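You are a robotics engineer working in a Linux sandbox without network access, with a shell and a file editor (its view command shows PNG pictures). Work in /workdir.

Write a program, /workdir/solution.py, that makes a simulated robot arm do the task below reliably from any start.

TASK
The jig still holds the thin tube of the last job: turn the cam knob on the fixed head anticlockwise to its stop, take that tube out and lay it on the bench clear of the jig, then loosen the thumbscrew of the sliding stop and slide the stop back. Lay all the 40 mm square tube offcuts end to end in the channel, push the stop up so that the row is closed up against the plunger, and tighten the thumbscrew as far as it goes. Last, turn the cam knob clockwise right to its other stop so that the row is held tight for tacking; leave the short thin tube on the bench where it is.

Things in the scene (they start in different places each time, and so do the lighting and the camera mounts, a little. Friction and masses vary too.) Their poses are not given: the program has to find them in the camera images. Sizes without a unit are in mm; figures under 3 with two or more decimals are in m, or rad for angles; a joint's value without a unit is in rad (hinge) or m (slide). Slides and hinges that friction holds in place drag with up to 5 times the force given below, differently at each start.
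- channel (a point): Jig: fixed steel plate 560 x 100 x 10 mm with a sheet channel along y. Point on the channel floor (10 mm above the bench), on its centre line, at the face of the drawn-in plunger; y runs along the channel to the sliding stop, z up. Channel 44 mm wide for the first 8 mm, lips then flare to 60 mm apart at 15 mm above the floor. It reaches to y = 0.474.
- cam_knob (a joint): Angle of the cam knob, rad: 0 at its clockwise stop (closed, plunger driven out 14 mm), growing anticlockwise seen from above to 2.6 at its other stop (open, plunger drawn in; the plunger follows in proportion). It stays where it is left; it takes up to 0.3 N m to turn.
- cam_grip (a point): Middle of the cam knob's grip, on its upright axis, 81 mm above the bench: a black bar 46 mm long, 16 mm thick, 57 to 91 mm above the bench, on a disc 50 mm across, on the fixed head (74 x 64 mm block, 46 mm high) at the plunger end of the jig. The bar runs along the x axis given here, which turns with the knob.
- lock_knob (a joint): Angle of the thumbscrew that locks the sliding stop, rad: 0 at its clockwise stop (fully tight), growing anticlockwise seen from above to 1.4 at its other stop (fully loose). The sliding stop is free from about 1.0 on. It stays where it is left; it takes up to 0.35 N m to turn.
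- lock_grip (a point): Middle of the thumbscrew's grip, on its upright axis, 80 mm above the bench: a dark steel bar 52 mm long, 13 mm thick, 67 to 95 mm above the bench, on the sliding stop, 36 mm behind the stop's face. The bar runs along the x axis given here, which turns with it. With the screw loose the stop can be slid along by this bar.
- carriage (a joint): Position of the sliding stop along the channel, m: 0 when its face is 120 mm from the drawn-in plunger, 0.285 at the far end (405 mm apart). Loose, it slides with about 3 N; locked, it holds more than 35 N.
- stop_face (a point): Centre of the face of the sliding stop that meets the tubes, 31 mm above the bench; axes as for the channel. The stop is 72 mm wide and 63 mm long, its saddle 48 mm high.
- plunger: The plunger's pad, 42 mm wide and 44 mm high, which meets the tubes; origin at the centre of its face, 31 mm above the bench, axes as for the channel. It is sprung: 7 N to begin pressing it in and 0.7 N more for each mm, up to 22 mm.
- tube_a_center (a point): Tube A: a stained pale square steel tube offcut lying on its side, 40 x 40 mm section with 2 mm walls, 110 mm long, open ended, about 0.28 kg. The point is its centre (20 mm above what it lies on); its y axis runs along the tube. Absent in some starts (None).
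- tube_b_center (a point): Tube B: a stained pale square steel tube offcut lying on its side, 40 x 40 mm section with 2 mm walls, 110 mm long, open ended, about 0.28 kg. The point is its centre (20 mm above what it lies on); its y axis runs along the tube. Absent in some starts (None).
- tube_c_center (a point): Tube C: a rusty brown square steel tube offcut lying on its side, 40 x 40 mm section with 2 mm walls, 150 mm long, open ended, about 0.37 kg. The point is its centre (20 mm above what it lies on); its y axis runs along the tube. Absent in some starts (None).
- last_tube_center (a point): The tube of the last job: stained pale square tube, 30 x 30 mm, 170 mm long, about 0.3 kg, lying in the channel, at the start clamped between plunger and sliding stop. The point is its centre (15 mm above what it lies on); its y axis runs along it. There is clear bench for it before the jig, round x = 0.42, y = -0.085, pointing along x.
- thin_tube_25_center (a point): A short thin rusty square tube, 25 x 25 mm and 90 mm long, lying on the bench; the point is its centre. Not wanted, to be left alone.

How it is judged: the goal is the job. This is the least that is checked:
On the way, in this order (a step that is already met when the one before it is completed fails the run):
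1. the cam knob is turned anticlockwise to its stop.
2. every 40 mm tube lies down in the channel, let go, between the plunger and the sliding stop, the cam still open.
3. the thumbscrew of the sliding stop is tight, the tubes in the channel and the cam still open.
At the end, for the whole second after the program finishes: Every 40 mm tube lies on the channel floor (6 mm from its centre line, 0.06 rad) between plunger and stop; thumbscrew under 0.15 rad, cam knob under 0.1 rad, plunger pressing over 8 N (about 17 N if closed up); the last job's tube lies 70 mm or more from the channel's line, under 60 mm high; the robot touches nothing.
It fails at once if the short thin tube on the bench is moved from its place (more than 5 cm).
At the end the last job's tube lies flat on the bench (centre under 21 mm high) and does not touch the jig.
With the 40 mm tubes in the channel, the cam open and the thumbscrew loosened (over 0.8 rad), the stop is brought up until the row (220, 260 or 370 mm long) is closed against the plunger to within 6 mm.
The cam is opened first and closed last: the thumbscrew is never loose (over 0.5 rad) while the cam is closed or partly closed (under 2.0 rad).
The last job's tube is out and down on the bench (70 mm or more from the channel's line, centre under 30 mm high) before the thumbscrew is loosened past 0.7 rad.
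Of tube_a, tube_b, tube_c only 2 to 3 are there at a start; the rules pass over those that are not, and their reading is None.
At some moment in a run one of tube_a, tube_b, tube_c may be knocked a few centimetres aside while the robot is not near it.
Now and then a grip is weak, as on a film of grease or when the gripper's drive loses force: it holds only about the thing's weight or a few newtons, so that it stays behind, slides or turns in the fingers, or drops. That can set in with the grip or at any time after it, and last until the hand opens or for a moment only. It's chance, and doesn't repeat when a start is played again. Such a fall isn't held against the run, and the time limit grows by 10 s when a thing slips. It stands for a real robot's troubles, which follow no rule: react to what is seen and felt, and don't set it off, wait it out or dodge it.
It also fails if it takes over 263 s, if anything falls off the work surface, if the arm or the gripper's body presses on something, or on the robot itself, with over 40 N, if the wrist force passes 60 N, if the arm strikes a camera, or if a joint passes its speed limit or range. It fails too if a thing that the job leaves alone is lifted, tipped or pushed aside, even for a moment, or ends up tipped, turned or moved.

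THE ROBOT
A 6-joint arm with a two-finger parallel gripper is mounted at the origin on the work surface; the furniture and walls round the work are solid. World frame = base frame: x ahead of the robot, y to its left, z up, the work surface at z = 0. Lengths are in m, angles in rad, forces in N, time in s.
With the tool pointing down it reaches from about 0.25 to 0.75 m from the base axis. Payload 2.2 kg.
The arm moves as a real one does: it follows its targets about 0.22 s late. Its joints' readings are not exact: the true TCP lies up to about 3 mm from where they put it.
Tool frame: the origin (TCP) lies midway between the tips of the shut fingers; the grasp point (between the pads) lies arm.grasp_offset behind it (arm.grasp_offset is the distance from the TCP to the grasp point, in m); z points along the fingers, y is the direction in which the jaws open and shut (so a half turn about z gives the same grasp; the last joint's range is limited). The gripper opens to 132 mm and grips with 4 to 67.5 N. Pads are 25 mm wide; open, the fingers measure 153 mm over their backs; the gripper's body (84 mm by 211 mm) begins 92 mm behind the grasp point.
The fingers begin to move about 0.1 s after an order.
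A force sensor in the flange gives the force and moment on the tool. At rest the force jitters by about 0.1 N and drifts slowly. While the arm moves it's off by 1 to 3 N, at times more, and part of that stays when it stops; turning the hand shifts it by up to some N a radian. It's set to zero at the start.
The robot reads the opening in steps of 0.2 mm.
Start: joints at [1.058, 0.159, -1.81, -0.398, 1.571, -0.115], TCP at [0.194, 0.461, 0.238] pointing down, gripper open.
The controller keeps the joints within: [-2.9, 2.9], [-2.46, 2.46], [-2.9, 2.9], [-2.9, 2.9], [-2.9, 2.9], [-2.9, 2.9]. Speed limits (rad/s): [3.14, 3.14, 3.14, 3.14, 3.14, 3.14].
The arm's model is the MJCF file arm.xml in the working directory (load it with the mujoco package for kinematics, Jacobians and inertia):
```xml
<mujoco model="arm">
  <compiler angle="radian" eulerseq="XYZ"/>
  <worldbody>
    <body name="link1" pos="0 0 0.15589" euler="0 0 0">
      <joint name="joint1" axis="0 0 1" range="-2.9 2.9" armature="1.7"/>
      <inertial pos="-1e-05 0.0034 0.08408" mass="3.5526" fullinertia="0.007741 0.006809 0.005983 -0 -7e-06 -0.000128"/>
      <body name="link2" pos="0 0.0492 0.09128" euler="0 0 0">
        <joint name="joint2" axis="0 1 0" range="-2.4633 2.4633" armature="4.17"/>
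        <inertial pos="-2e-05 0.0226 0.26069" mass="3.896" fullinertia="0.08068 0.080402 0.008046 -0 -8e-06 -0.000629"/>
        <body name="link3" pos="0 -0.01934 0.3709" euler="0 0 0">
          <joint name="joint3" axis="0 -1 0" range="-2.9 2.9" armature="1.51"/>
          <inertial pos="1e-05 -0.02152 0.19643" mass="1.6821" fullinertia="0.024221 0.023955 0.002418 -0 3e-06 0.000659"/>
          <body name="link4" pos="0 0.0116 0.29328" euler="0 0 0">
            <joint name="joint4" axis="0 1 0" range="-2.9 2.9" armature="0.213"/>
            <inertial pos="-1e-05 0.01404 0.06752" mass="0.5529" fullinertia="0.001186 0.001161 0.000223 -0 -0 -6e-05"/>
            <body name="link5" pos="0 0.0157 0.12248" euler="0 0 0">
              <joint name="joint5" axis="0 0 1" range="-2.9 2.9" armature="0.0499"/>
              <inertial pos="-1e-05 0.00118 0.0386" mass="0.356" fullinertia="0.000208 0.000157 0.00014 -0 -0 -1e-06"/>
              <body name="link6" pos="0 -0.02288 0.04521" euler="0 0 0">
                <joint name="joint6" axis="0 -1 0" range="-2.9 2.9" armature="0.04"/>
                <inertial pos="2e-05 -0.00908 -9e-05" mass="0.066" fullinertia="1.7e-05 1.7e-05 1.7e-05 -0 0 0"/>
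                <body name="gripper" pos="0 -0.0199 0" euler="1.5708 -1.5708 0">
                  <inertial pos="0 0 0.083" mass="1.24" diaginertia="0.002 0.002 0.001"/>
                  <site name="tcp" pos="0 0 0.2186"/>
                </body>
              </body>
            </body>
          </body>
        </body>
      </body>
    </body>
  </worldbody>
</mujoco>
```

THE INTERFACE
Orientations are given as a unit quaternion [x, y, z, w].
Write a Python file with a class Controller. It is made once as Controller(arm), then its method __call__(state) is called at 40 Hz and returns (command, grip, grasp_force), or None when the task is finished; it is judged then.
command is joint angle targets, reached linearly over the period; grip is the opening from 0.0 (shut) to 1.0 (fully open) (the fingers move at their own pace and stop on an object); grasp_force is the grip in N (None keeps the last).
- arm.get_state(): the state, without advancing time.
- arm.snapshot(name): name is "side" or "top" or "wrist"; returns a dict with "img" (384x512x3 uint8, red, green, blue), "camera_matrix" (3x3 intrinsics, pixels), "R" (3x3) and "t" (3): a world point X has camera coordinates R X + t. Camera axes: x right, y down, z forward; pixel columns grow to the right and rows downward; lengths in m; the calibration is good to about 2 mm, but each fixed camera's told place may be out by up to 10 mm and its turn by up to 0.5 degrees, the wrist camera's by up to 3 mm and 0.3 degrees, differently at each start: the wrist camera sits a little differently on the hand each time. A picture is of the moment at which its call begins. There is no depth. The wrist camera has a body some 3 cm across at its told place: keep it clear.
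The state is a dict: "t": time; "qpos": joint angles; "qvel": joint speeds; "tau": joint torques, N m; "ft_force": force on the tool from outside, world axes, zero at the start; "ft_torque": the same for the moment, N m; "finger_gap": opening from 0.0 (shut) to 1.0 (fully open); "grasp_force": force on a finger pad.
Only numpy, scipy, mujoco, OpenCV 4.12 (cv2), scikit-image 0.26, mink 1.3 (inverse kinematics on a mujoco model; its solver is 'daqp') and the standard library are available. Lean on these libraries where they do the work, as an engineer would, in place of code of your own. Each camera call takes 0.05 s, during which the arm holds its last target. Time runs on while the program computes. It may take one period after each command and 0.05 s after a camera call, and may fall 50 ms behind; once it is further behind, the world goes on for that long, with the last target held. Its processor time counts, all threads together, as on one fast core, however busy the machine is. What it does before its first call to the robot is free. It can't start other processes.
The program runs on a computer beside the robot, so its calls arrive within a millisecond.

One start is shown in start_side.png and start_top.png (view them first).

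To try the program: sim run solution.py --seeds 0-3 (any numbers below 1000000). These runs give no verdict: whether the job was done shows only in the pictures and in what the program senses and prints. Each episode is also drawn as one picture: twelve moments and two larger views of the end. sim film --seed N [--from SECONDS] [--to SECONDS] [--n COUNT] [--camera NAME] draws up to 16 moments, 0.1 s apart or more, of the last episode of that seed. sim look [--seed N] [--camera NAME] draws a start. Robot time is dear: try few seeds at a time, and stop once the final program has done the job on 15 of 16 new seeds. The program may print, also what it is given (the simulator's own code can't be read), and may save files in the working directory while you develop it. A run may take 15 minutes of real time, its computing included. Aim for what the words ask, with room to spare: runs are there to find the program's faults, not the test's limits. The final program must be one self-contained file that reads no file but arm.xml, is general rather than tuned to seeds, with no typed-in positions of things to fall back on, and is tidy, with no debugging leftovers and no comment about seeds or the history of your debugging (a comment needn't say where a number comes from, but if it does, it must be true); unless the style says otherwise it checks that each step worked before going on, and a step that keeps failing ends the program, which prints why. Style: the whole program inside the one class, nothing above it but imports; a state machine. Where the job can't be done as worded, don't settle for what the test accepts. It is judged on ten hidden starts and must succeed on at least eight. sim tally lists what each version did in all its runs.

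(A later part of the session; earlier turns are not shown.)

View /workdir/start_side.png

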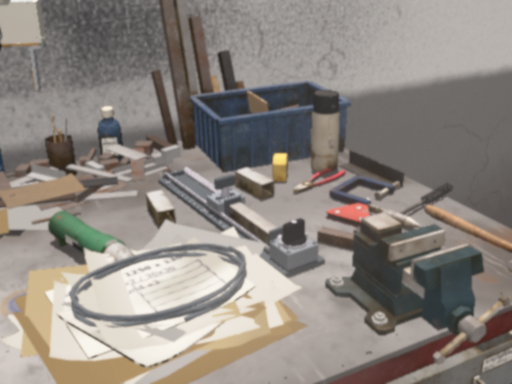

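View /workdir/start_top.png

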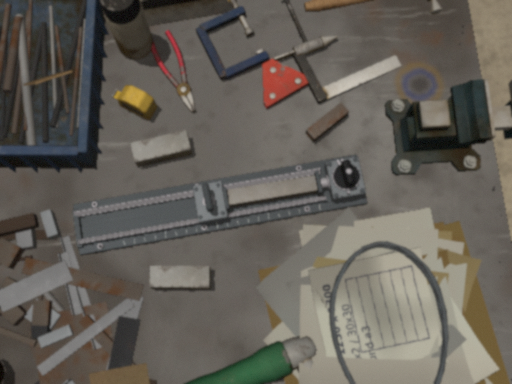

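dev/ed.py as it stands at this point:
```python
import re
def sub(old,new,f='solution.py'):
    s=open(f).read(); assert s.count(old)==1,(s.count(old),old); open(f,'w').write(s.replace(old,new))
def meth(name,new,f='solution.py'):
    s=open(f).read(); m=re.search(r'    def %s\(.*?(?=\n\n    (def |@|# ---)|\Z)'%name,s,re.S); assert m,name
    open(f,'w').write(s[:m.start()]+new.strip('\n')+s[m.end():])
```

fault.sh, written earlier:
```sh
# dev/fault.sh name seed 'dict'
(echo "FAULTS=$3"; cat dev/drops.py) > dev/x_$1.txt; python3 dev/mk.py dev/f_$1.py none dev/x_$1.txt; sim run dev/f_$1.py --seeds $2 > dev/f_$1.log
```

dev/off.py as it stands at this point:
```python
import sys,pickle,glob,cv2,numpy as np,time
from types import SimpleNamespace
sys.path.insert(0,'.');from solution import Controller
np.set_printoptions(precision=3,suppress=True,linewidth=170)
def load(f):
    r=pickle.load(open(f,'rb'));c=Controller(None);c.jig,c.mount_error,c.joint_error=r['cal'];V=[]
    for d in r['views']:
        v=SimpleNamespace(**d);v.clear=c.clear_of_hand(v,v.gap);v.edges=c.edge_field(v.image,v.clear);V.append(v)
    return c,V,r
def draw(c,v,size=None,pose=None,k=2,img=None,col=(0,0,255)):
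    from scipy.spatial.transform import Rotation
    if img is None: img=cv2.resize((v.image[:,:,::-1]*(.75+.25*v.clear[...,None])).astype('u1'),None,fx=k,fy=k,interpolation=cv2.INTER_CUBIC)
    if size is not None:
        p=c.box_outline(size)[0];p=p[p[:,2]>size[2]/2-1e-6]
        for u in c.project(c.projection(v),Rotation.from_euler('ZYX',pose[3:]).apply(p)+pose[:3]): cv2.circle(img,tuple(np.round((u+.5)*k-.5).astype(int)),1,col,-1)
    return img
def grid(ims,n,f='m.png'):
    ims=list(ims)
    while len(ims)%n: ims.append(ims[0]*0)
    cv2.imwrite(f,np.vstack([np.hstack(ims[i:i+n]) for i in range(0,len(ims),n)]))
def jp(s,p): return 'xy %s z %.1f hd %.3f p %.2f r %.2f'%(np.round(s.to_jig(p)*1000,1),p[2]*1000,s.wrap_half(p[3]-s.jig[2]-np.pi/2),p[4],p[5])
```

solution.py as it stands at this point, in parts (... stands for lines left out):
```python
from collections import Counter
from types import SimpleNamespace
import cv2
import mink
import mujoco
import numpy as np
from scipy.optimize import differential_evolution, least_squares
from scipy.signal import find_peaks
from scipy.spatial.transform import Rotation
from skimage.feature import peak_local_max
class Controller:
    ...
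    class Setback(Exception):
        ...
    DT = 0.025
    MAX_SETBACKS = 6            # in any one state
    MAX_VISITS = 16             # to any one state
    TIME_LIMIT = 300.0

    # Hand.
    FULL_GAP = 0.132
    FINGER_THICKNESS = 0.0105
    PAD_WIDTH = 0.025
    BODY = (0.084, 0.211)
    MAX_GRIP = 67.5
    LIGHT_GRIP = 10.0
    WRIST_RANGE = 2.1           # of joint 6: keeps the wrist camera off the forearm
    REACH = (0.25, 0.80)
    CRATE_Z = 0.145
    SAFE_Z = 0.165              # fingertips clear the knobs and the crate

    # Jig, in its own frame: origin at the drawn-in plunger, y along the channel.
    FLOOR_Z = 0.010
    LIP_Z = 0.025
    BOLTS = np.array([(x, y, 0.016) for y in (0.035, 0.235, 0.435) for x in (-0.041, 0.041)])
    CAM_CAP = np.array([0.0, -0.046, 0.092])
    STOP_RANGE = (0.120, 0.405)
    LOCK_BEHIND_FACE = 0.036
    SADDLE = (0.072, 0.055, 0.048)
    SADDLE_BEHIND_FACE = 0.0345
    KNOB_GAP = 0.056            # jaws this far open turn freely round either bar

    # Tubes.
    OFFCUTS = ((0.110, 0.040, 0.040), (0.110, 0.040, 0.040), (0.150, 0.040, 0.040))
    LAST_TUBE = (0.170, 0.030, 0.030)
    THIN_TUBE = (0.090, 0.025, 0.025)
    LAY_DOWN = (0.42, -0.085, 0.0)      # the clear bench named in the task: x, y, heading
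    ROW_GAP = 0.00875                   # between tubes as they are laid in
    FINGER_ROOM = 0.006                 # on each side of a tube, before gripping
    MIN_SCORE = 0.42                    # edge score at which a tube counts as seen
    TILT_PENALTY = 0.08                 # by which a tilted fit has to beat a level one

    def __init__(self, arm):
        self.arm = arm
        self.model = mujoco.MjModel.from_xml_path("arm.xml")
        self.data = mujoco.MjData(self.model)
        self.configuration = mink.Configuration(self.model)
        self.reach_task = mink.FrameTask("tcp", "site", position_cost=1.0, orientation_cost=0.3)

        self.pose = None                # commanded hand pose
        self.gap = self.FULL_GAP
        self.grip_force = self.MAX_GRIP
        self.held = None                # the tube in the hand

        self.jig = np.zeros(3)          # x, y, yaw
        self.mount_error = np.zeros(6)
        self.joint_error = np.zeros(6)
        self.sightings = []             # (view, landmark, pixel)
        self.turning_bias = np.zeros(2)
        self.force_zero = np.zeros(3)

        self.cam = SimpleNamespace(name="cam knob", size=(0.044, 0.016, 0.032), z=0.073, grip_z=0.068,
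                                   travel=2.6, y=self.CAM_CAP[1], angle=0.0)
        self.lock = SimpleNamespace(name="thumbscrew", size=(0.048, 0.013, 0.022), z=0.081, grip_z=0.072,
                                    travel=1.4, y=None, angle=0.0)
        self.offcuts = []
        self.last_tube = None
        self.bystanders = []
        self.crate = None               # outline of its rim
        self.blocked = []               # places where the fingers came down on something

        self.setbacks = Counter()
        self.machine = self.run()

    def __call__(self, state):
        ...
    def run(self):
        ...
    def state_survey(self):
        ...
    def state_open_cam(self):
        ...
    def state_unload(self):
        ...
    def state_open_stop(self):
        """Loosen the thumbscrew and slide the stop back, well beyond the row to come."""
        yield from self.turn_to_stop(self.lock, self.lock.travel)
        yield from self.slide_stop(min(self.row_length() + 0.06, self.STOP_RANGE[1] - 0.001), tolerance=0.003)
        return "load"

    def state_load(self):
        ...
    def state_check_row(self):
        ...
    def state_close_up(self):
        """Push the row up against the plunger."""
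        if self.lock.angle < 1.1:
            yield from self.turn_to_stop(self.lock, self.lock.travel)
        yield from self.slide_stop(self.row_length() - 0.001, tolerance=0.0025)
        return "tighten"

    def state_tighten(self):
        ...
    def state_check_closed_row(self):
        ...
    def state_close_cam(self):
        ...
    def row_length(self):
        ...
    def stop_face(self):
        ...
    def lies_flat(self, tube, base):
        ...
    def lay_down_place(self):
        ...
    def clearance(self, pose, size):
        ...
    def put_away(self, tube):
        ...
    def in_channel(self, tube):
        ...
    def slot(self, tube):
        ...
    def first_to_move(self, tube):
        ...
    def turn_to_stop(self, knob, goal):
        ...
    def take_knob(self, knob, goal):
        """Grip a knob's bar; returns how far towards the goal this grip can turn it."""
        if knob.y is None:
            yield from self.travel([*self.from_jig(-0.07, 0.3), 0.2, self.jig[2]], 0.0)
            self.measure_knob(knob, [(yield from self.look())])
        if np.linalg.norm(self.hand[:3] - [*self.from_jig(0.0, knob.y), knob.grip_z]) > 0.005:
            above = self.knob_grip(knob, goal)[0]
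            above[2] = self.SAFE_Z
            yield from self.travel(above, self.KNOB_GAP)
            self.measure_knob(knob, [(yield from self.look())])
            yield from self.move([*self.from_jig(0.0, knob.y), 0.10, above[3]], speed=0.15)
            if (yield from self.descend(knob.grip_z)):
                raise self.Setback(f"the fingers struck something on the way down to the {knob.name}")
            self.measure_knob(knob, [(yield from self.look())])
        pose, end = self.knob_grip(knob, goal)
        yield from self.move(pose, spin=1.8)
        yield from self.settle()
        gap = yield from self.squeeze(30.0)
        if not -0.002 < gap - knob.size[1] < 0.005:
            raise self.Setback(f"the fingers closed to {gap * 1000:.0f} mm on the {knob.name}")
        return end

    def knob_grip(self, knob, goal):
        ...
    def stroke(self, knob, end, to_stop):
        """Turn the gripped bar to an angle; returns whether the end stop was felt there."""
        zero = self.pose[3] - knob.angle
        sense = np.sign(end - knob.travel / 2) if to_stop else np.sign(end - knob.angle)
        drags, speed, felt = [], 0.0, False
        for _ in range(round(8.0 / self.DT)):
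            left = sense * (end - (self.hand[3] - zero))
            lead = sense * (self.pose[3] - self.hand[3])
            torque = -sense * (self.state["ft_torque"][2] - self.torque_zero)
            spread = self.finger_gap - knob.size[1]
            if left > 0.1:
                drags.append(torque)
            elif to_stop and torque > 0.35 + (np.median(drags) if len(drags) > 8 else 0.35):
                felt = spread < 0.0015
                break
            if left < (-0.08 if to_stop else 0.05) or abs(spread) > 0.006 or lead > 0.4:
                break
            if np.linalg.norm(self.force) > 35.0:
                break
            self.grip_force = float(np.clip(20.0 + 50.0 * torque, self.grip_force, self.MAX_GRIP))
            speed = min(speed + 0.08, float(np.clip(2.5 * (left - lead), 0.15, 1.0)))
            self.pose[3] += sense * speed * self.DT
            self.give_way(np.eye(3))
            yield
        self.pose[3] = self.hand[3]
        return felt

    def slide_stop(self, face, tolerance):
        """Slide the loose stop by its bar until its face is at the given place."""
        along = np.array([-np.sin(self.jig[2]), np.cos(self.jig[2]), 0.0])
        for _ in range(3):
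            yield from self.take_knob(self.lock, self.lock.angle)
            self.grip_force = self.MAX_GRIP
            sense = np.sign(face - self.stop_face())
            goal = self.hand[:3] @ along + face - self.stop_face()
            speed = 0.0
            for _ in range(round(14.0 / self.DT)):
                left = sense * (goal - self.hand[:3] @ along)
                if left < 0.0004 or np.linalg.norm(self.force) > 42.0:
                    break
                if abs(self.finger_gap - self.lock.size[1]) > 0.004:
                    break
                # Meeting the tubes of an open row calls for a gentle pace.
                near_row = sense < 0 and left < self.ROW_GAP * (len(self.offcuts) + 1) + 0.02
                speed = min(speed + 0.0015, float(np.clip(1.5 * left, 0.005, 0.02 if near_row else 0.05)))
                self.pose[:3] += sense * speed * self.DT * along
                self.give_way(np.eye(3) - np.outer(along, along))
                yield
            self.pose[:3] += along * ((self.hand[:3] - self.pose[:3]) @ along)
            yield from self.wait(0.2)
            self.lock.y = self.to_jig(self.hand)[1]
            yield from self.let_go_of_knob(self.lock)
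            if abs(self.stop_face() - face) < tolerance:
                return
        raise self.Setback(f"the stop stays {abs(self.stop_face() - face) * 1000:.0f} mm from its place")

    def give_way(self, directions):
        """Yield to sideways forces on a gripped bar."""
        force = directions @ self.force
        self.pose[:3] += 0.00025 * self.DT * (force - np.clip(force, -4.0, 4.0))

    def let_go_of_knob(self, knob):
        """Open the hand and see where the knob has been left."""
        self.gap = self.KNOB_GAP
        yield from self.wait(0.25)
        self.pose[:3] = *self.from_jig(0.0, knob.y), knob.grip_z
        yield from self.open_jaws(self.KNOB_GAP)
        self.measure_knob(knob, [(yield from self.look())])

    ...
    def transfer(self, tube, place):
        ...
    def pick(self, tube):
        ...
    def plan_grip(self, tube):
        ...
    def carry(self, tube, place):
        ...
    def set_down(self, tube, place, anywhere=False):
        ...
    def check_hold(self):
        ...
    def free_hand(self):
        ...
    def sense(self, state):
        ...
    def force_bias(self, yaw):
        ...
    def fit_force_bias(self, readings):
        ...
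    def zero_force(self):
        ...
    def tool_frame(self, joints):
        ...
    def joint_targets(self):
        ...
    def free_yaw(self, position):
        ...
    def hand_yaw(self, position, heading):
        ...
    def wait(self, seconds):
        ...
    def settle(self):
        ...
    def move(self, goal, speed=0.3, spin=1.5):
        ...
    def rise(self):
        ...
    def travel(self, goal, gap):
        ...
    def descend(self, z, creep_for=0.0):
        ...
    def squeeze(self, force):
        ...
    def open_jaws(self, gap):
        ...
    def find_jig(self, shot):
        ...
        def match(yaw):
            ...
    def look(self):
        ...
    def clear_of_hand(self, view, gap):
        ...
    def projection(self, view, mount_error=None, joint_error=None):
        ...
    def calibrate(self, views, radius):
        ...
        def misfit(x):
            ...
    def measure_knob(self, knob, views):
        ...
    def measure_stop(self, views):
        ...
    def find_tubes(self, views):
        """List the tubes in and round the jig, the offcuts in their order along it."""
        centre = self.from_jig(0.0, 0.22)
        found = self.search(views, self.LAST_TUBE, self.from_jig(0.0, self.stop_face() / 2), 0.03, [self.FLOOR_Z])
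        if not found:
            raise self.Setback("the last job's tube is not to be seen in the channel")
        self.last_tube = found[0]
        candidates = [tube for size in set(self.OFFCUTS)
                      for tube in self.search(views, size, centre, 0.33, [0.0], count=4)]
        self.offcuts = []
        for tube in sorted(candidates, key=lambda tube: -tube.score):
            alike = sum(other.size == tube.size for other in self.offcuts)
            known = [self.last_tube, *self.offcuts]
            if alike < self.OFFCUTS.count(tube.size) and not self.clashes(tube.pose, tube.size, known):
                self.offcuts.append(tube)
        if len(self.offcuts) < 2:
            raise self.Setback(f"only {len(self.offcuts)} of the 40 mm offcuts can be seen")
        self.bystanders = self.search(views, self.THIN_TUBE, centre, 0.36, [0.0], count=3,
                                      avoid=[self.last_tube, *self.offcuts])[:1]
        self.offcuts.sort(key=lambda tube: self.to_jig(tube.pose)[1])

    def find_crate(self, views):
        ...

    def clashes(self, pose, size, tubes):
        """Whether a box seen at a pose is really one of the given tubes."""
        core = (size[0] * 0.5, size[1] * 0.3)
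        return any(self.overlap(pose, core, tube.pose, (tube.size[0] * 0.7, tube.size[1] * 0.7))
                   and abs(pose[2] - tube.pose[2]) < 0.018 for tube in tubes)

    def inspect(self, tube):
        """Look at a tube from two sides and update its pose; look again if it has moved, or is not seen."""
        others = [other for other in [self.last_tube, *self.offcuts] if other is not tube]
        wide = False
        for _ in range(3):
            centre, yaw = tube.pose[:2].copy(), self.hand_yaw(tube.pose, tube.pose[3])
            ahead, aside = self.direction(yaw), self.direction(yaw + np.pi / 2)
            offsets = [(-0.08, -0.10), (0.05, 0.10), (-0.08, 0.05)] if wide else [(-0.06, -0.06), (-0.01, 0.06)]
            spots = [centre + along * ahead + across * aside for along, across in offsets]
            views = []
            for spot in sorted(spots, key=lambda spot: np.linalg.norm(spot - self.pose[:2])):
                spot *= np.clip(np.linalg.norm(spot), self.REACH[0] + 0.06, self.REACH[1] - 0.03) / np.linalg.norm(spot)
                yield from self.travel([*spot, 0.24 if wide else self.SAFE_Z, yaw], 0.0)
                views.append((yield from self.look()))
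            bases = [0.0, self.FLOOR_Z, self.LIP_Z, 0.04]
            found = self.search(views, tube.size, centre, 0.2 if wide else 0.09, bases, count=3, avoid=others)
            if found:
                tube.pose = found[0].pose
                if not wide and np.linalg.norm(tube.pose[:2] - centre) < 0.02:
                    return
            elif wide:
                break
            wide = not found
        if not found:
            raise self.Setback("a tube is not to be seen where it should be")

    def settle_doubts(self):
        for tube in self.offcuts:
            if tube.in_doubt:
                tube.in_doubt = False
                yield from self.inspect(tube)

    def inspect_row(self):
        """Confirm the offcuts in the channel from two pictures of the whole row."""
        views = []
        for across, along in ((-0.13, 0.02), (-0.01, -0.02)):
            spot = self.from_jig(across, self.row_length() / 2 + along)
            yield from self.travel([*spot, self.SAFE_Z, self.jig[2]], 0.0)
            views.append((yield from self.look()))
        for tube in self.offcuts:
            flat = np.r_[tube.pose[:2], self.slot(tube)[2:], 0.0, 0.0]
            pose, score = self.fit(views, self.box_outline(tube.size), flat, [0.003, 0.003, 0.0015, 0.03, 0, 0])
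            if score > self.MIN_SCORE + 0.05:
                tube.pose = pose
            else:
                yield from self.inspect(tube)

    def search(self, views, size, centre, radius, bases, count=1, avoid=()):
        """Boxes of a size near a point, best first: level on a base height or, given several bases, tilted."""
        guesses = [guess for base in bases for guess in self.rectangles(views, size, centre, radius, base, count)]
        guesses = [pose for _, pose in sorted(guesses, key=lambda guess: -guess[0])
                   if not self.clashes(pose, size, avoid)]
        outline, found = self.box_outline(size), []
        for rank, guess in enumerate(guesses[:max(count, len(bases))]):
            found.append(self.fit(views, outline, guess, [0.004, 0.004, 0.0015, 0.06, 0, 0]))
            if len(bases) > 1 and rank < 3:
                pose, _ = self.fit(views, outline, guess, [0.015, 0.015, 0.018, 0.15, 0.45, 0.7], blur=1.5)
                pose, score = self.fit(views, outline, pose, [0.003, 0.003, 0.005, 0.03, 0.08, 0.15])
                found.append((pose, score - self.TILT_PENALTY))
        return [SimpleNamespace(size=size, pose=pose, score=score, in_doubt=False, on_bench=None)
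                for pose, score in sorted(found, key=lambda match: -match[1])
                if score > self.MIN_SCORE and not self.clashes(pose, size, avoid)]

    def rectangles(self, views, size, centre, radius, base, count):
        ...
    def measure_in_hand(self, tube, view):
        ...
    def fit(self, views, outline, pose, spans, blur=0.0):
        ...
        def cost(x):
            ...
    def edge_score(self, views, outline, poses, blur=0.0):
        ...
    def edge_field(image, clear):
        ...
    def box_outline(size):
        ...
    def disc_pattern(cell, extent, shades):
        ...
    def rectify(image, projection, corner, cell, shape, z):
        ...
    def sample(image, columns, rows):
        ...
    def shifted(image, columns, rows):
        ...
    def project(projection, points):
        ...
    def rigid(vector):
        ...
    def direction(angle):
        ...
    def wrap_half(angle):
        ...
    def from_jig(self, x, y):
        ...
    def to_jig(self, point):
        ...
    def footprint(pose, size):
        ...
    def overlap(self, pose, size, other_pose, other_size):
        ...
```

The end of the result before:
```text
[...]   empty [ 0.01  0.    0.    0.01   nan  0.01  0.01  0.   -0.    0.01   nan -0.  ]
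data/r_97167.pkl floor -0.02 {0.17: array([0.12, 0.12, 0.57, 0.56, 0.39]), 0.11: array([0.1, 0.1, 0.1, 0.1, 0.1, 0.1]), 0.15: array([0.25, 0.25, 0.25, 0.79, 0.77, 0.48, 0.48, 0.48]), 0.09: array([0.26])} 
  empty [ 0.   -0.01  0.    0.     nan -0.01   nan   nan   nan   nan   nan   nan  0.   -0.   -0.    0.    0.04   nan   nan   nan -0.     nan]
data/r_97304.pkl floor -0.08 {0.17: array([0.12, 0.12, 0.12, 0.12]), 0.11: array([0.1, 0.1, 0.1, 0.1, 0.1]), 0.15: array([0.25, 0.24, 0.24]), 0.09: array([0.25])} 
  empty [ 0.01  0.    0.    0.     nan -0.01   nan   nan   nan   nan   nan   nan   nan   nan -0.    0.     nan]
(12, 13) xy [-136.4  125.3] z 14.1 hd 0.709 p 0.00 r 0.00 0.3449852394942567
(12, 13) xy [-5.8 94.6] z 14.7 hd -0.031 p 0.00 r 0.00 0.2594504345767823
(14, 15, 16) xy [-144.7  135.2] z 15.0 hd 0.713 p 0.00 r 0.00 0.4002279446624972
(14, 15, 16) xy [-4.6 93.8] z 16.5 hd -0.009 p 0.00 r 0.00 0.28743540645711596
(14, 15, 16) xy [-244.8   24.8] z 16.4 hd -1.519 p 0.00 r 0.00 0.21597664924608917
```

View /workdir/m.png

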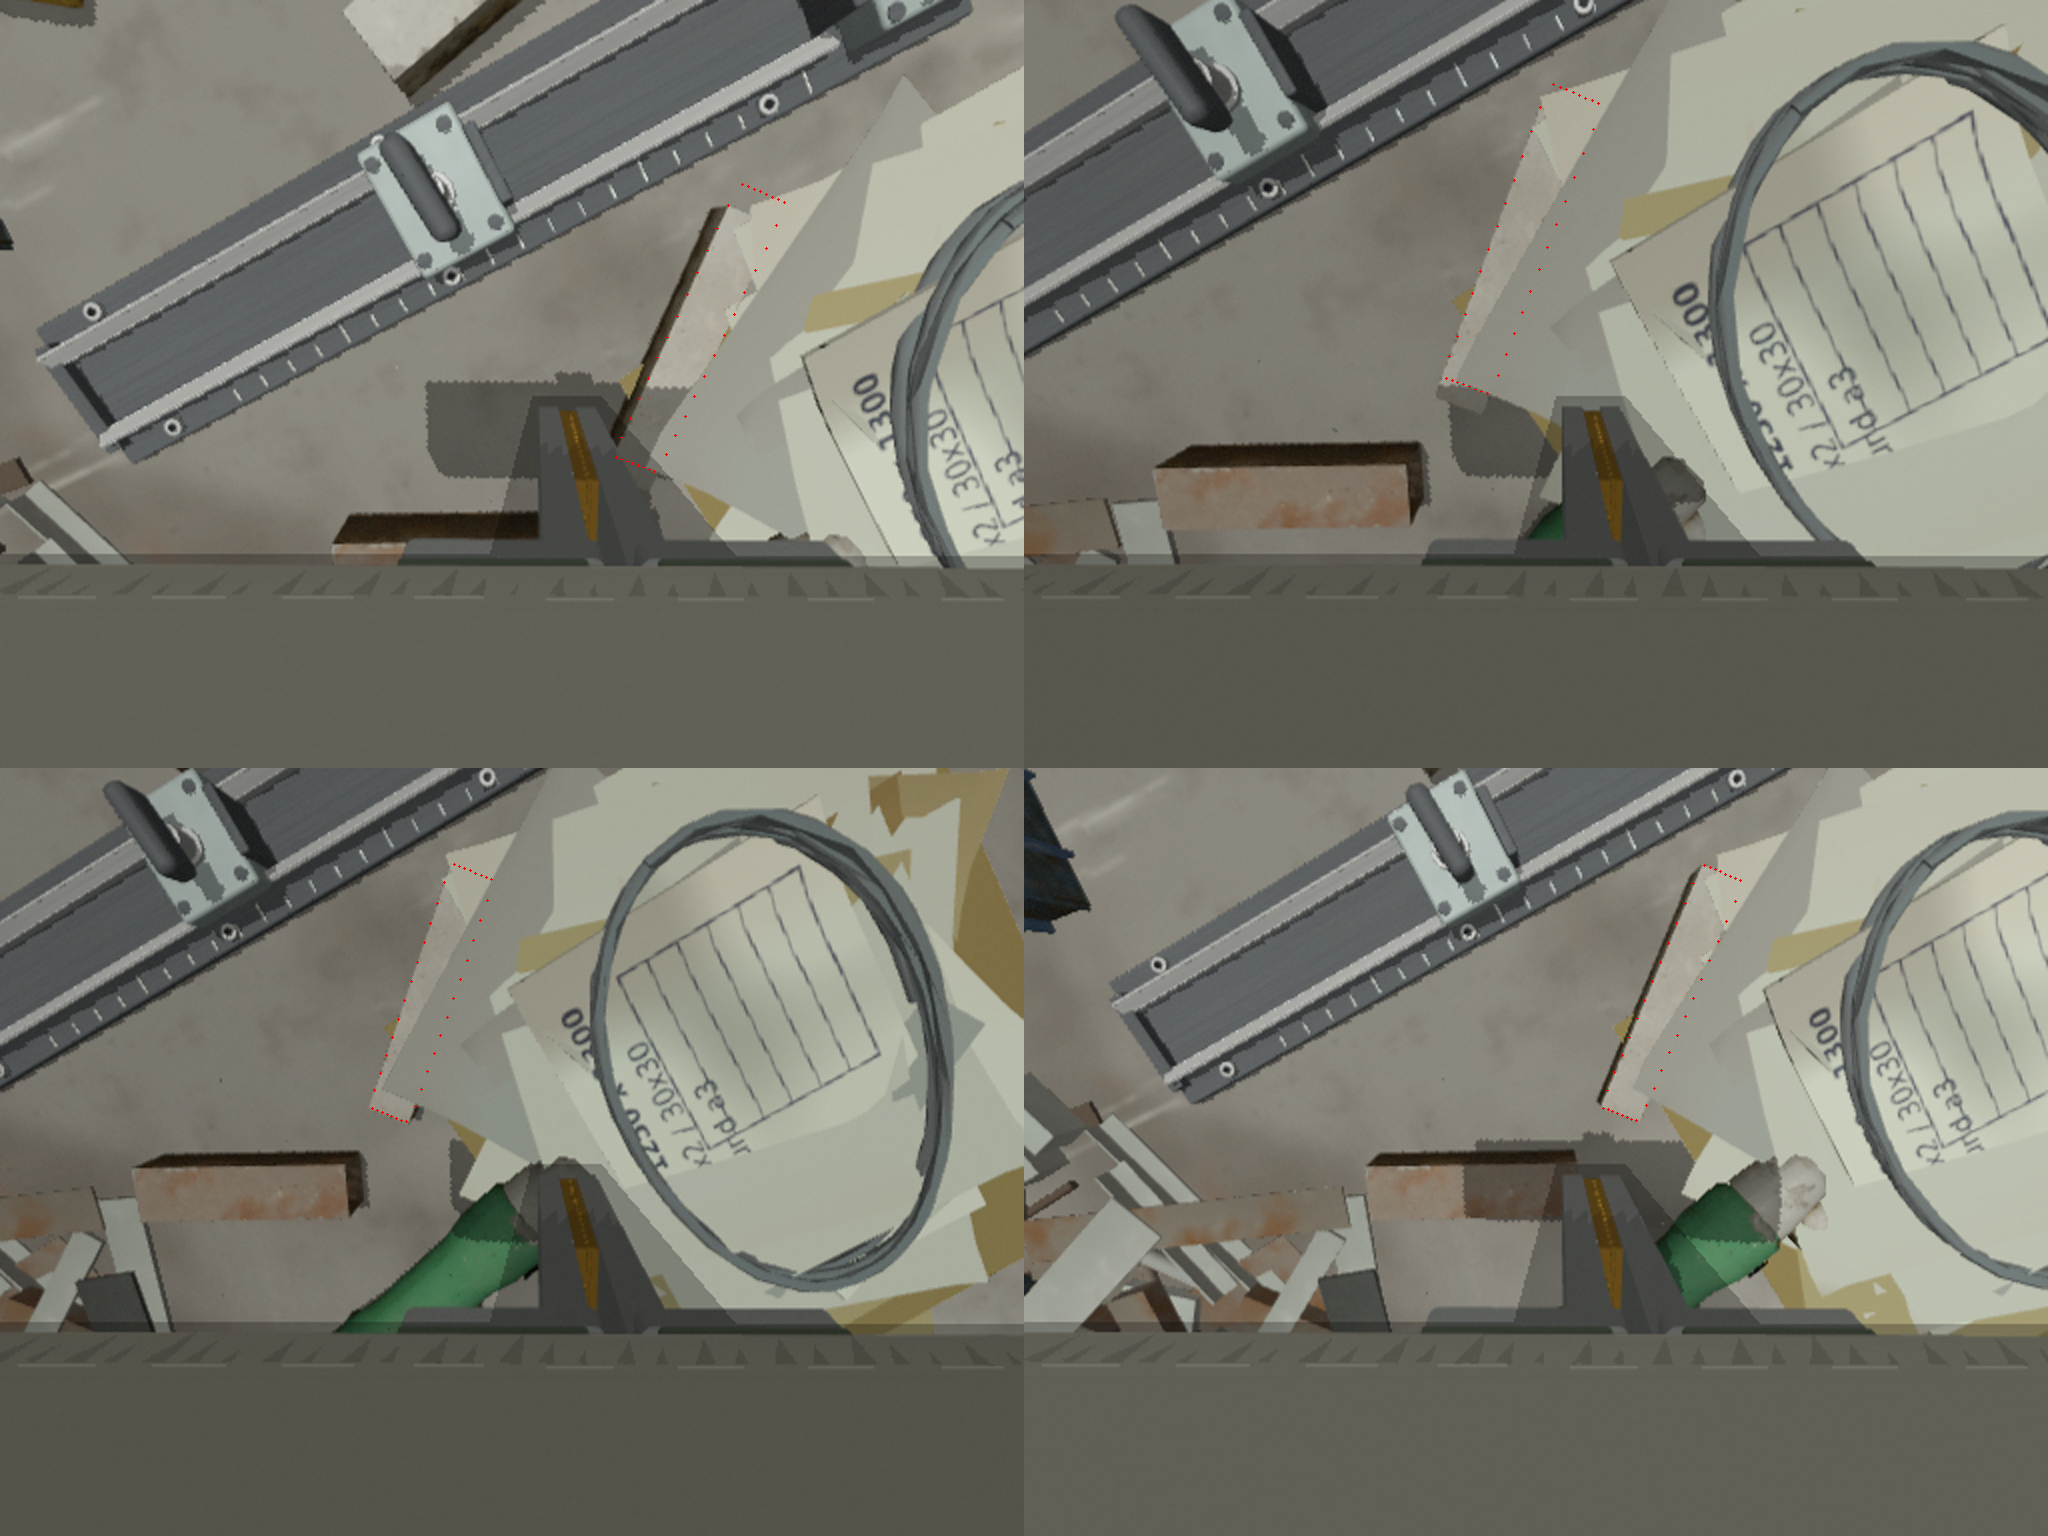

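```bash
cd /workdir; python3 - <<'E'
import sys;sys.path.insert(0,'dev')
from ed import *
meth('search','''
    def search(self, views, size, centre, radius, bases, count=1, avoid=(), least=MIN_SCORE):
        """Tubes of a size near a point, best first: level on a base height or, given several bases, tilted."""

        def plausible(pose):
            return self.tint(views, pose, size) > self.PALE_TINT and not self.clashes(pose, size, avoid)

        guesses = [guess for base in bases for guess in self.rectangles(views, size, centre, radius, base, 2 * count)]
        guesses = [pose for _, pose in sorted(guesses, key=lambda guess: -guess[0]) if plausible(pose)]
        outline, found = self.box_outline(size), []
        for rank, guess in enumerate(guesses[:max(count, len(bases))]):
            found.append(self.fit(views, outline, guess, [0.004, 0.004, 0.0015, 0.06, 0, 0]))
            if len(bases) > 1 and rank < 3:
                pose, _ = self.fit(views, outline, guess, [0.015, 0.015, 0.018, 0.15, 0.45, 0.7], blur=1.5)
                pose, score = self.fit(views, outline, pose, [0.003, 0.003, 0.005, 0.03, 0.08, 0.15])
                found.append((pose, score - self.TILT_PENALTY))
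        return [SimpleNamespace(size=size, pose=pose, score=score, in_doubt=False, on_bench=None)
                for pose, score in sorted(found, key=lambda match: -match[1]) if score > least and plausible(pose)]

    def tint(self, views, pose, size):
        """How much warmer in colour than the channel floor a box's top face is (log of red over blue)."""
        face = [(x * size[0], y * size[1], size[2] / 2) for x in np.linspace(-0.42, 0.42, 12) for y in (-0.3, 0, 0.3)]
        points = Rotation.from_euler("ZYX", pose[3:]).apply(face)[None] + pose[:3]
        tints = []
        for view in views:
            columns, rows = np.moveaxis(self.project(self.projection(view), points), -1, 0)
            colours = self.sample(view.image, columns, rows)[self.sample(view.clear, columns, rows) > 0.99] + 5.0
            tints.extend(np.log(colours[:, 0] / colours[:, 2]))
        return np.median(tints) - self.floor_tint if tints else 0.0
''')
sub("    TILT_PENALTY","    MIN_HIDDEN_SCORE = 0.28             # the same for a missing tube, which may be partly hidden\n    PALE_TINT = 0.05                    # any tube is warmer in colour than this\n    RUSTY_TINT = 0.17                   # a rusty one than this\n    TILT_PENALTY")
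sub("        self.offcuts = []\n        self.last_tube = None\n","        self.floor_tint = 0.0\n        self.offcuts = []\n        self.last_tube = None\n")
sub("""        centre = self.from_jig(0.0, 0.22)
        found =""","""        centre = self.from_jig(0.0, 0.22)
        bare_floor = np.array([*self.from_jig(0.0, 0.36), self.FLOOR_Z, self.jig[2] + np.pi / 2, 0.0, 0.0])
        self.floor_tint += self.tint(views, bare_floor, (0.16, 0.03, 0.0))
        found =""")
sub("""                      for tube in self.search(views, size, centre, 0.33, [0.0], count=4)]
""","""                      for tube in self.search(views, size, centre, 0.33, [0.0], count=4)
                      if (self.tint(views, tube.pose, size) > self.RUSTY_TINT) == (size == self.RUSTY_OFFCUT)]
""")
sub("    OFFCUTS = ((0.110, 0.040, 0.040), (0.110, 0.040, 0.040), (0.150, 0.040, 0.040))\n","    PALE_OFFCUT = (0.110, 0.040, 0.040)\n    RUSTY_OFFCUT = (0.150, 0.040, 0.040)\n    OFFCUTS = (PALE_OFFCUT, PALE_OFFCUT, RUSTY_OFFCUT)\n")
meth('inspect','''
    def inspect(self, tube):
        """Look at a tube from two sides and update its pose; look again if it has moved, or is not seen."""
        others = [other for other in [self.last_tube, *self.offcuts] if other is not tube]
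        bases = [0.0, self.FLOOR_Z, self.LIP_Z, 0.04]
        near = [(-0.06, -0.06), (-0.01, 0.06)]
        centre = tube.pose[:2].copy()
        views = yield from self.look_round(tube, near, self.SAFE_Z)
        found = self.search(views, tube.size, centre, 0.09, bases, count=3, avoid=others)
        if not found:
            views += yield from self.look_round(tube, [(-0.08, -0.10), (0.05, 0.10), (-0.08, 0.05)], 0.24)
            found = self.search(views, tube.size, centre, 0.2, bases, 3, others, self.MIN_HIDDEN_SCORE)
        if not found:
            raise self.Setback("a tube is not to be seen where it should be")
        tube.pose = found[0].pose
        if np.linalg.norm(tube.pose[:2] - centre) > 0.03:
            views += yield from self.look_round(tube, near, self.SAFE_Z)
            found = self.search(views, tube.size, tube.pose[:2], 0.06, bases, 3, others, self.MIN_HIDDEN_SCORE)
            if not found:
                raise self.Setback("a tube that has moved cannot be made out")
            tube.pose = found[0].pose

    def look_round(self, tube, offsets, z):
        """Pictures with the hand at (along, across) offsets from where a tube is thought to be."""
        yaw, views = self.hand_yaw(tube.pose, tube.pose[3]), []
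        spots = [tube.pose[:2] + along * self.direction(yaw) + across * self.direction(yaw + np.pi / 2)
                 for along, across in offsets]
        for spot in sorted(spots, key=lambda spot: np.linalg.norm(spot - self.pose[:2])):
            spot *= np.clip(np.linalg.norm(spot), self.REACH[0] + 0.06, self.REACH[1] - 0.03) / np.linalg.norm(spot)
            yield from self.travel([*spot, z, yaw], 0.0)
            views.append((yield from self.look()))
        return views
''')
sub("if score > self.MIN_SCORE + 0.05:","if score > self.MIN_SCORE + 0.05 and self.tint(views, pose, tube.size) > self.PALE_TINT:")
sub("""            self.grip_force = self.MAX_GRIP
            sense = np.sign(face""","""            sense = np.sign(face""")
sub("""                if abs(self.finger_gap - self.lock.size[1]) > 0.004:
                    break
""","""                if self.bar_slipping(self.lock, 0.001):
                    break
""")
sub("""            if left < (-0.08 if to_stop else 0.05) or abs(spread) > 0.006 or lead > 0.4:
                break
            if np.linalg.norm(self.force) > 35.0:
                break
""","""            if left < (-0.08 if to_stop else 0.05) or lead > 0.4:
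                break
            if self.bar_slipping(knob, 0.003) or np.linalg.norm(self.force) > 35.0:
                break
""")
sub("""            spread = self.finger_gap - knob.size[1]
""","")
sub("felt = spread < 0.0015","felt = not self.bar_slipping(knob, 0.0015)")
sub("""    def give_way(self, directions):""",'''    def bar_slipping(self, knob, play):
        """Whether the jaws no longer lie flat on the bar; if so the grip is eased, lest it snap shut off centre."""
        slipping = abs(self.finger_gap - knob.size[1]) > play
        if slipping:
            self.grip_force = self.LIGHT_GRIP
        return slipping

    def give_way(self, directions):''')
sub("""        self.gap = self.KNOB_GAP
        yield from self.wait(0.25)
""","""        self.gap, self.grip_force = self.KNOB_GAP, self.LIGHT_GRIP
        yield from self.wait(0.25)
""")
sub("self.squeeze(30.0)","self.squeeze(self.KNOB_GRIP)")
sub("    LIGHT_GRIP = 10.0\n","    KNOB_GRIP = 30.0\n    LIGHT_GRIP = 10.0\n")
sub("""            yield from self.take_knob(self.lock, self.lock.angle)
""","""            if self.lock.angle < 1.1:
                yield from self.turn_to_stop(self.lock, self.lock.travel)
            yield from self.take_knob(self.lock, self.lock.angle)
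""")
sub("""        if self.lock.angle < 1.1:
            yield from self.turn_to_stop(self.lock, self.lock.travel)
        yield from self.slide_stop(self.row""","""        yield from self.slide_stop(self.row""")
sub("""        yield from self.turn_to_stop(self.lock, self.lock.travel)
        yield from self.slide_stop(min""","""        yield from self.slide_stop(min""")
sub('''"""Slide the loose stop by its bar until its face is at the given place."""''','''"""Loosen the thumbscrew if need be, and slide the stop by its bar until its face is at a place."""''')
sub("return np.linalg.norm","return np.linalg.norm") if 0 else None
sub("r=pickle.load(open(f,'rb'));c=Controller(None)","r=pickle.load(open(f,'rb'));c=Controller(None)",'dev/off.py')
sub("    return c,V,r","    S=[v for v in V if v.name=='survey'][-6:];c.floor_tint=c.tint(S,np.r_[c.from_jig(0,.36),.01,c.jig[2]+1.571,0,0],(.16,.03,0))\n    return c,V,r",'dev/off.py')
E
python3 - <<'E'
import sys;sys.path.insert(0,'dev')
from off import *
c,V,r=load('data/r_84300.pkl')
for ids,rad,le in (((12,13),.09,.42),((12,13,14,15,16),.2,.28)):
    vs=[V[i] for i in ids];t=time.time()
    for x in c.search(vs,c.LAST_TUBE,c.from_jig(-.11,.12),rad,[0.,.01,.025,.04],3,(),le): print(ids,jp(c,x.pose),x.score,c.tint(vs,x.pose,x.size),time.time()-t)
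E
bash dev/fault.sh a 8 "{'slide1':6.0,'slide2':6.0,1:0.06}" & bash dev/fault.sh b 17 "{1:0.075,2:0.13,4:0.05,5:0.04}"; wait; grep -hv "squeeze\|knob cam\|  grip" dev/f_a.log dev/f_b.log
```

```text
(12, 13, 14, 15, 16) xy [-144.9  135.3] z 14.6 hd 0.712 p 0.00 r 0.00 0.3925349151869509 0.13392866469490022 1.997161626815796
(12, 13, 14, 15, 16) xy [-145.   135.2] z 14.8 hd 0.713 p -0.00 r 0.01 0.31538344842339844 0.13371155657420378 1.9976568222045898
seed 8: ran (170.98 s, 10.78 s of it while the program computed)
  peaks (forces smoothed over 0.04 s; joint_speed as a share of its limit): {'wrist_N': 36.66, 'joint_speed': 0.56}
  printed:
       0.0 == survey (peak 0 N)
      11.3   search 0.17 v 5 0.1s xy [ 2.5 96.2] z 26.0 hd -0.005 p 0.00 r 0.00 s 0.71
      11.3   search 0.11 v 5 0.7s xy [116.8 265.4] z 21.1 hd -0.109 p 0.00 r 0.00 s 0.67 | xy [113.7 117.5] z 20.7 hd -0.309 p 0.00 r 0.00 s 0.50
      11.3   search 0.15 v 5 0.7s xy [107.8  98.7] z 20.3 hd -0.311 p 0.00 r 0.00 s 0.65
      11.3   search 0.09 v 5 0.6s xy [ 98.1 -74.6] z 13.2 hd 0.330 p 0.00 r 0.00 s 0.70
      11.3   crate [0.6594 0.2167]
      11.3 == open_cam (peak 10 N)
      21.1   stroke end 1.52 felt False at 1.476 drag -0.09 Fmax 7 gap 15.8 gf min 30
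      28.2   stroke end 2.60 felt True at 2.605 drag -0.24 Fmax 6 gap 15.8 gf min 30
      28.9 == unload (peak 10 N)
      32.2   search 0.17 v 11 0.7s xy [ 2.5 96. ] z 23.9 hd -0.006 p 0.00 r 0.00 s 0.77
      39.7 ** forced drop
    40.2 s, unload: a tube has slipped out of the fingers
      41.5 == unload (peak 8 N)
      43.6   search 0.17 v 13 0.8s xy [-121.4  111.4] z 14.7 hd 0.650 p 0.00 r 0.00 s 0.69
      51.6   inhand v 14 -0.0 4.9 -> 0.9 4.9 pitch 0.000
      54.6   descend to 5.1 touched True at 9.7 [-1.8  0.7 10.3]
      58.3   search 0.17 v 16 0.7s xy [-172.6  128.6] z 13.9 hd 1.407 p 0.00 r 0.00 s 0.61
      58.3 == open_stop (peak 16 N)
      60.9   knob thumbscrew v 17 a 0.08 hand -0.00 face 181.6 off [-0.9 -1.7] 0.51/0.14
      63.7   knob thumbscrew v 18 a 0.08 hand 0.00 face 181.2 off [0.  0.3] 0.54/0.21
      64.3 ** weak grip over
      67.4   stroke end 1.40 felt True at 1.413 drag -0.12 Fmax 9 gap 12.9 gf min 30
      68.2   knob thumbscrew v 19 a 1.40 hand 1.41 face 181.2 off [-0.   0.6] 0.60/0.16
      75.1   knob thumbscrew v 20 a 1.40 hand 1.40 face 319.6 off [ 0.  -0.1] 0.62/0.19
      75.1 == load (peak 38 N)
      78.6   search 0.15 v 22 0.8s xy [118.9 137.8] z 20.5 hd -0.316 p 0.00 r 0.00 s 0.73
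      81.5   search 0.15 v 24 1.3s xy [118.9 137.8] z 20.4 hd -0.316 p 0.00 r 0.00 s 0.72
    87.2 s, load: the grip on a tube is only 18 N
      89.5 == load (peak 3 N)
      91.6   search 0.15 v 26 0.8s xy [118.8 138. ] z 20.4 hd -0.317 p 0.00 r 0.00 s 0.71
      99.5   inhand v 27 -0.1 -0.1 -> 0.5 -0.1 pitch 0.000
     102.1   descend to 25.1 touched True at 30.4 [-1.2  0.2  7.9]
     105.6   search 0.15 v 29 0.8s xy [ 1.1 82.4] z 30.0 hd -0.003 p 0.00 r 0.00 s 0.78
     105.6 == load (peak 11 N)
     109.0   search 0.11 v 31 0.7s xy [118.1 287.1] z 19.2 hd 0.001 p 0.00 r 0.00 s 0.70
     117.4   inhand v 32 -0.5 -0.0 -> -0.2 -0.0 pitch 0.000
     120.0   descend to 25.0 touched True at 29.0 [-1.3  0.2  8.6]
     123.5   search 0.11 v 34 0.7s xy [  1.1 221.7] z 30.7 hd 0.002 p 0.00 r 0.00 s 0.74
     123.5 == load (peak 11 N)
     123.5 == check_row (peak 0 N)
     127.4   row v 36 xy [ 1.3 82.5] z 30.4 hd -0.001 p 0.00 r 0.00 s 0.79
     127.4   row v 36 xy [  1.1 222.1] z 30.6 hd -0.002 p 0.00 r 0.00 s 0.77
     127.4 == close_up (peak 5 N)
     129.2   knob thumbscrew v 37 a 1.40 hand 1.39 face 319.6 off [-0.1 -0.9] 0.56/0.27
     132.0   knob thumbscrew v 38 a 1.40 hand 1.40 face 319.6 off [-0.   0.5] 0.63/0.19
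     134.6 ** weak grip over
     135.3   knob thumbscrew v 39 a 1.40 hand 1.40 face 319.6 off [ -1.4 -16.3] 0.60/0.17
     136.7   knob thumbscrew v 40 a 1.40 hand 1.40 face 319.4 off [-0.1 -0.2] 0.55/0.25
     139.6   knob thumbscrew v 41 a 1.40 hand 1.40 face 319.6 off [ 0.  -0.1] 0.62/0.20
     145.5   knob thumbscrew v 42 a 1.40 hand 1.40 face 259.6 off [-0.2 -0.8] 0.57/0.12
     145.5 == tighten (peak 34 N)
     149.5   stroke end 0.00 felt True at -0.008 drag 0.18 Fmax 4 gap 12.9 gf min 30
     150.3   knob thumbscrew v 43 a 0.00 hand -0.01 face 259.6 off [-0.5  0. ] 0.54/0.22
     150.3 == check_closed_row (peak 8 N)
     153.5   row v 45 xy [ 1.4 74.9] z 30.4 hd -0.000 p 0.00 r 0.00 s 0.76
     153.5   row v 45 xy [  1.2 204.6] z 30.5 hd 0.003 p 0.00 r 0.00 s 0.70
     153.5 == close_cam (peak 4 N)
     161.6   stroke end 0.46 felt False at 0.511 drag 0.34 Fmax 4 gap 15.8 gf min 30
     167.6   stroke end 0.00 felt True at -0.016 drag 0.22 Fmax 4 gap 16.0 gf min 30
    Job done after 169.4 s
    data/r_97167.pkl cal [ 0.6115 -0.1847  0.1621] [-0.0006  0.0007 -0.0009 -0.0004  0.0025  0.0014] [ 0.      0.0007  0.0015 -0.0016  0.0025 -0.0129] 39
seed 8 drawn, picture: /workdir/pics/film_18_8.png
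1 run
seed 17: ran (157.19 s, 11.94 s of it while the program computed)
  peaks (forces smoothed over 0.04 s; joint_speed as a share of its limit): {'wrist_N': 34.25, 'joint_speed': 0.56}
  printed:
       0.0 == survey (peak 0 N)
      11.5   search 0.17 v 5 0.1s xy [-2.  98.2] z 26.4 hd 0.001 p 0.00 r 0.00 s 0.70
      11.5   search 0.11 v 5 0.6s xy [ 87.  158.8] z 20.6 hd 0.171 p 0.00 r 0.00 s 0.66 | xy [-134.6  322.3] z 21.1 hd -0.470 p 0.00 r 0.00 s 0.58
      11.5   search 0.15 v 5 0.7s xy [-143.7  304.6] z 20.6 hd -0.469 p 0.00 r 0.00 s 0.60 | xy [ 90.6 138.8] z 20.3 hd 0.171 p 0.00 r 0.00 s 0.45
      11.5   search 0.09 v 5 0.7s xy [122.7  19.2] z 12.8 hd 0.409 p 0.00 r 0.00 s 0.66
      11.5   crate [0.6367 0.2188]
      11.5 == open_cam (peak 4 N)
      21.1   stroke end 1.52 felt False at 1.474 drag -0.26 Fmax 7 gap 15.8 gf min 30
      27.8   stroke end 2.60 felt True at 2.604 drag -0.15 Fmax 12 gap 15.8 gf min 30
      28.5 == unload (peak 12 N)
      31.9   search 0.17 v 11 0.9s xy [-2.  97.8] z 25.7 hd 0.001 p 0.00 r 0.00 s 0.79
      39.6 ** forced drop
    40.1 s, unload: a tube has slipped out of the fingers
      41.4 == unload (peak 7 N)
      43.5   search 0.17 v 13 0.8s 
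      47.9   search 0.17 v 16 1.7s xy [-141.9  136.4] z 14.8 hd 0.740 p 0.00 r 0.00 s 0.43
      57.2   inhand v 17 -0.1 4.9 -> 0.8 4.9 pitch 0.000
      60.2   descend to 5.1 touched True at 9.8 [-2.7  1.1 13.6]
      63.8   search 0.17 v 19 0.8s xy [-177.9  167.3] z 14.9 hd 1.478 p 0.00 r 0.00 s 0.59
      63.8 == open_stop (peak 14 N)
      66.4   knob thumbscrew v 20 a 0.06 hand -0.00 face 183.0 off [-0.9 -0.9] 0.57/0.16
      69.2   knob thumbscrew v 21 a 0.07 hand -0.00 face 182.8 off [0.1 0.2] 0.58/0.20
      72.9   stroke end 1.40 felt True at 1.412 drag -0.28 Fmax 9 gap 12.9 gf min 30
      73.6   knob thumbscrew v 22 a 1.40 hand 1.41 face 183.2 off [ 0.1 -0.3] 0.58/0.14
      79.6   knob thumbscrew v 23 a 1.40 hand 1.40 face 319.6 off [0.6 1.9] 0.56/0.15
      79.6 == load (peak 35 N)
      82.9   search 0.11 v 25 0.7s xy [ 87.1 158.4] z 20.3 hd 0.168 p 0.00 r 0.00 s 0.65
      90.8   inhand v 26 -0.4 -0.1 -> 0.8 -0.1 pitch 0.000
      93.1   descend to 25.1 touched True at 36.4 [-1.2  0.   7.1]
      94.4   descend to 27.1 touched True at 36.2 [-2.3  1.6  8.7]
      97.8   search 0.11 v 28 0.8s xy [ 1.7 61.8] z 30.5 hd -0.002 p 0.00 r 0.00 s 0.65
      97.8 == load (peak 16 N)
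     101.7   search 0.15 v 30 0.8s xy [-198.7  318.1] z 20.5 hd -0.469 p 0.00 r 0.00 s 0.71
     104.6   search 0.15 v 32 1.2s xy [-198.7  318.2] z 20.5 hd -0.471 p 0.00 r 0.00 s 0.70
     113.0 ** forced drop
    113.5 s, load: a tube has slipped out of the fingers
     115.2 == load (peak 8 N)
     117.3   search 0.15 v 34 0.8s xy [  2.2 216.8] z 29.9 hd 0.000 p 0.00 r 0.00 s 0.77
     117.3 == load (peak 2 N)
     117.3 == check_row (peak 0 N)
     121.2   row v 36 xy [ 2.  61.7] z 30.4 hd -0.003 p 0.00 r 0.00 s 0.70
     121.2   row v 36 xy [  2.2 216.9] z 29.6 hd 0.000 p 0.00 r 0.00 s 0.75
     121.2 == close_up (peak 4 N)
     123.1   knob thumbscrew v 37 a 1.39 hand 1.39 face 319.2 off [-0.2 -0.5] 0.54/0.21
     125.9   knob thumbscrew v 38 a 1.40 hand 1.40 face 319.4 off [0. 0.] 0.62/0.17
     131.8   knob thumbscrew v 39 a 1.40 hand 1.40 face 259.6 off [-0.3 -1.1] 0.60/0.17
     131.8 == tighten (peak 33 N)
     135.8   stroke end 0.00 felt True at -0.005 drag 0.35 Fmax 6 gap 12.7 gf min 30
     136.6   knob thumbscrew v 40 a 0.01 hand -0.01 face 259.6 off [-1.   0.3] 0.59/0.19
     136.6 == check_closed_row (peak 17 N)
     139.8   row v 42 xy [ 2.1 54.3] z 29.5 hd -0.003 p 0.00 r 0.00 s 0.66
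     139.8   row v 42 xy [  2.1 184.8] z 29.6 hd 0.003 p 0.00 r 0.00 s 0.78
     139.8 == close_cam (peak 3 N)
     147.9   stroke end 0.46 felt False at 0.510 drag 0.21 Fmax 3 gap 16.0 gf min 30
     153.9   stroke end 0.00 felt True at -0.016 drag 0.28 Fmax 5 gap 16.0 gf min 30
    Job done after 155.7 s
    data/r_84300.pkl cal [ 0.6129 -0.2359  0.0907] [-0.0001 -0.001  -0.0026  0.0007  0.0022  0.0012] [-0.      0.001   0.0018 -0.0006  0.0027 -0.0139] 37
seed 17 drawn, picture: /workdir/pics/film_19_17.png
1 run
```

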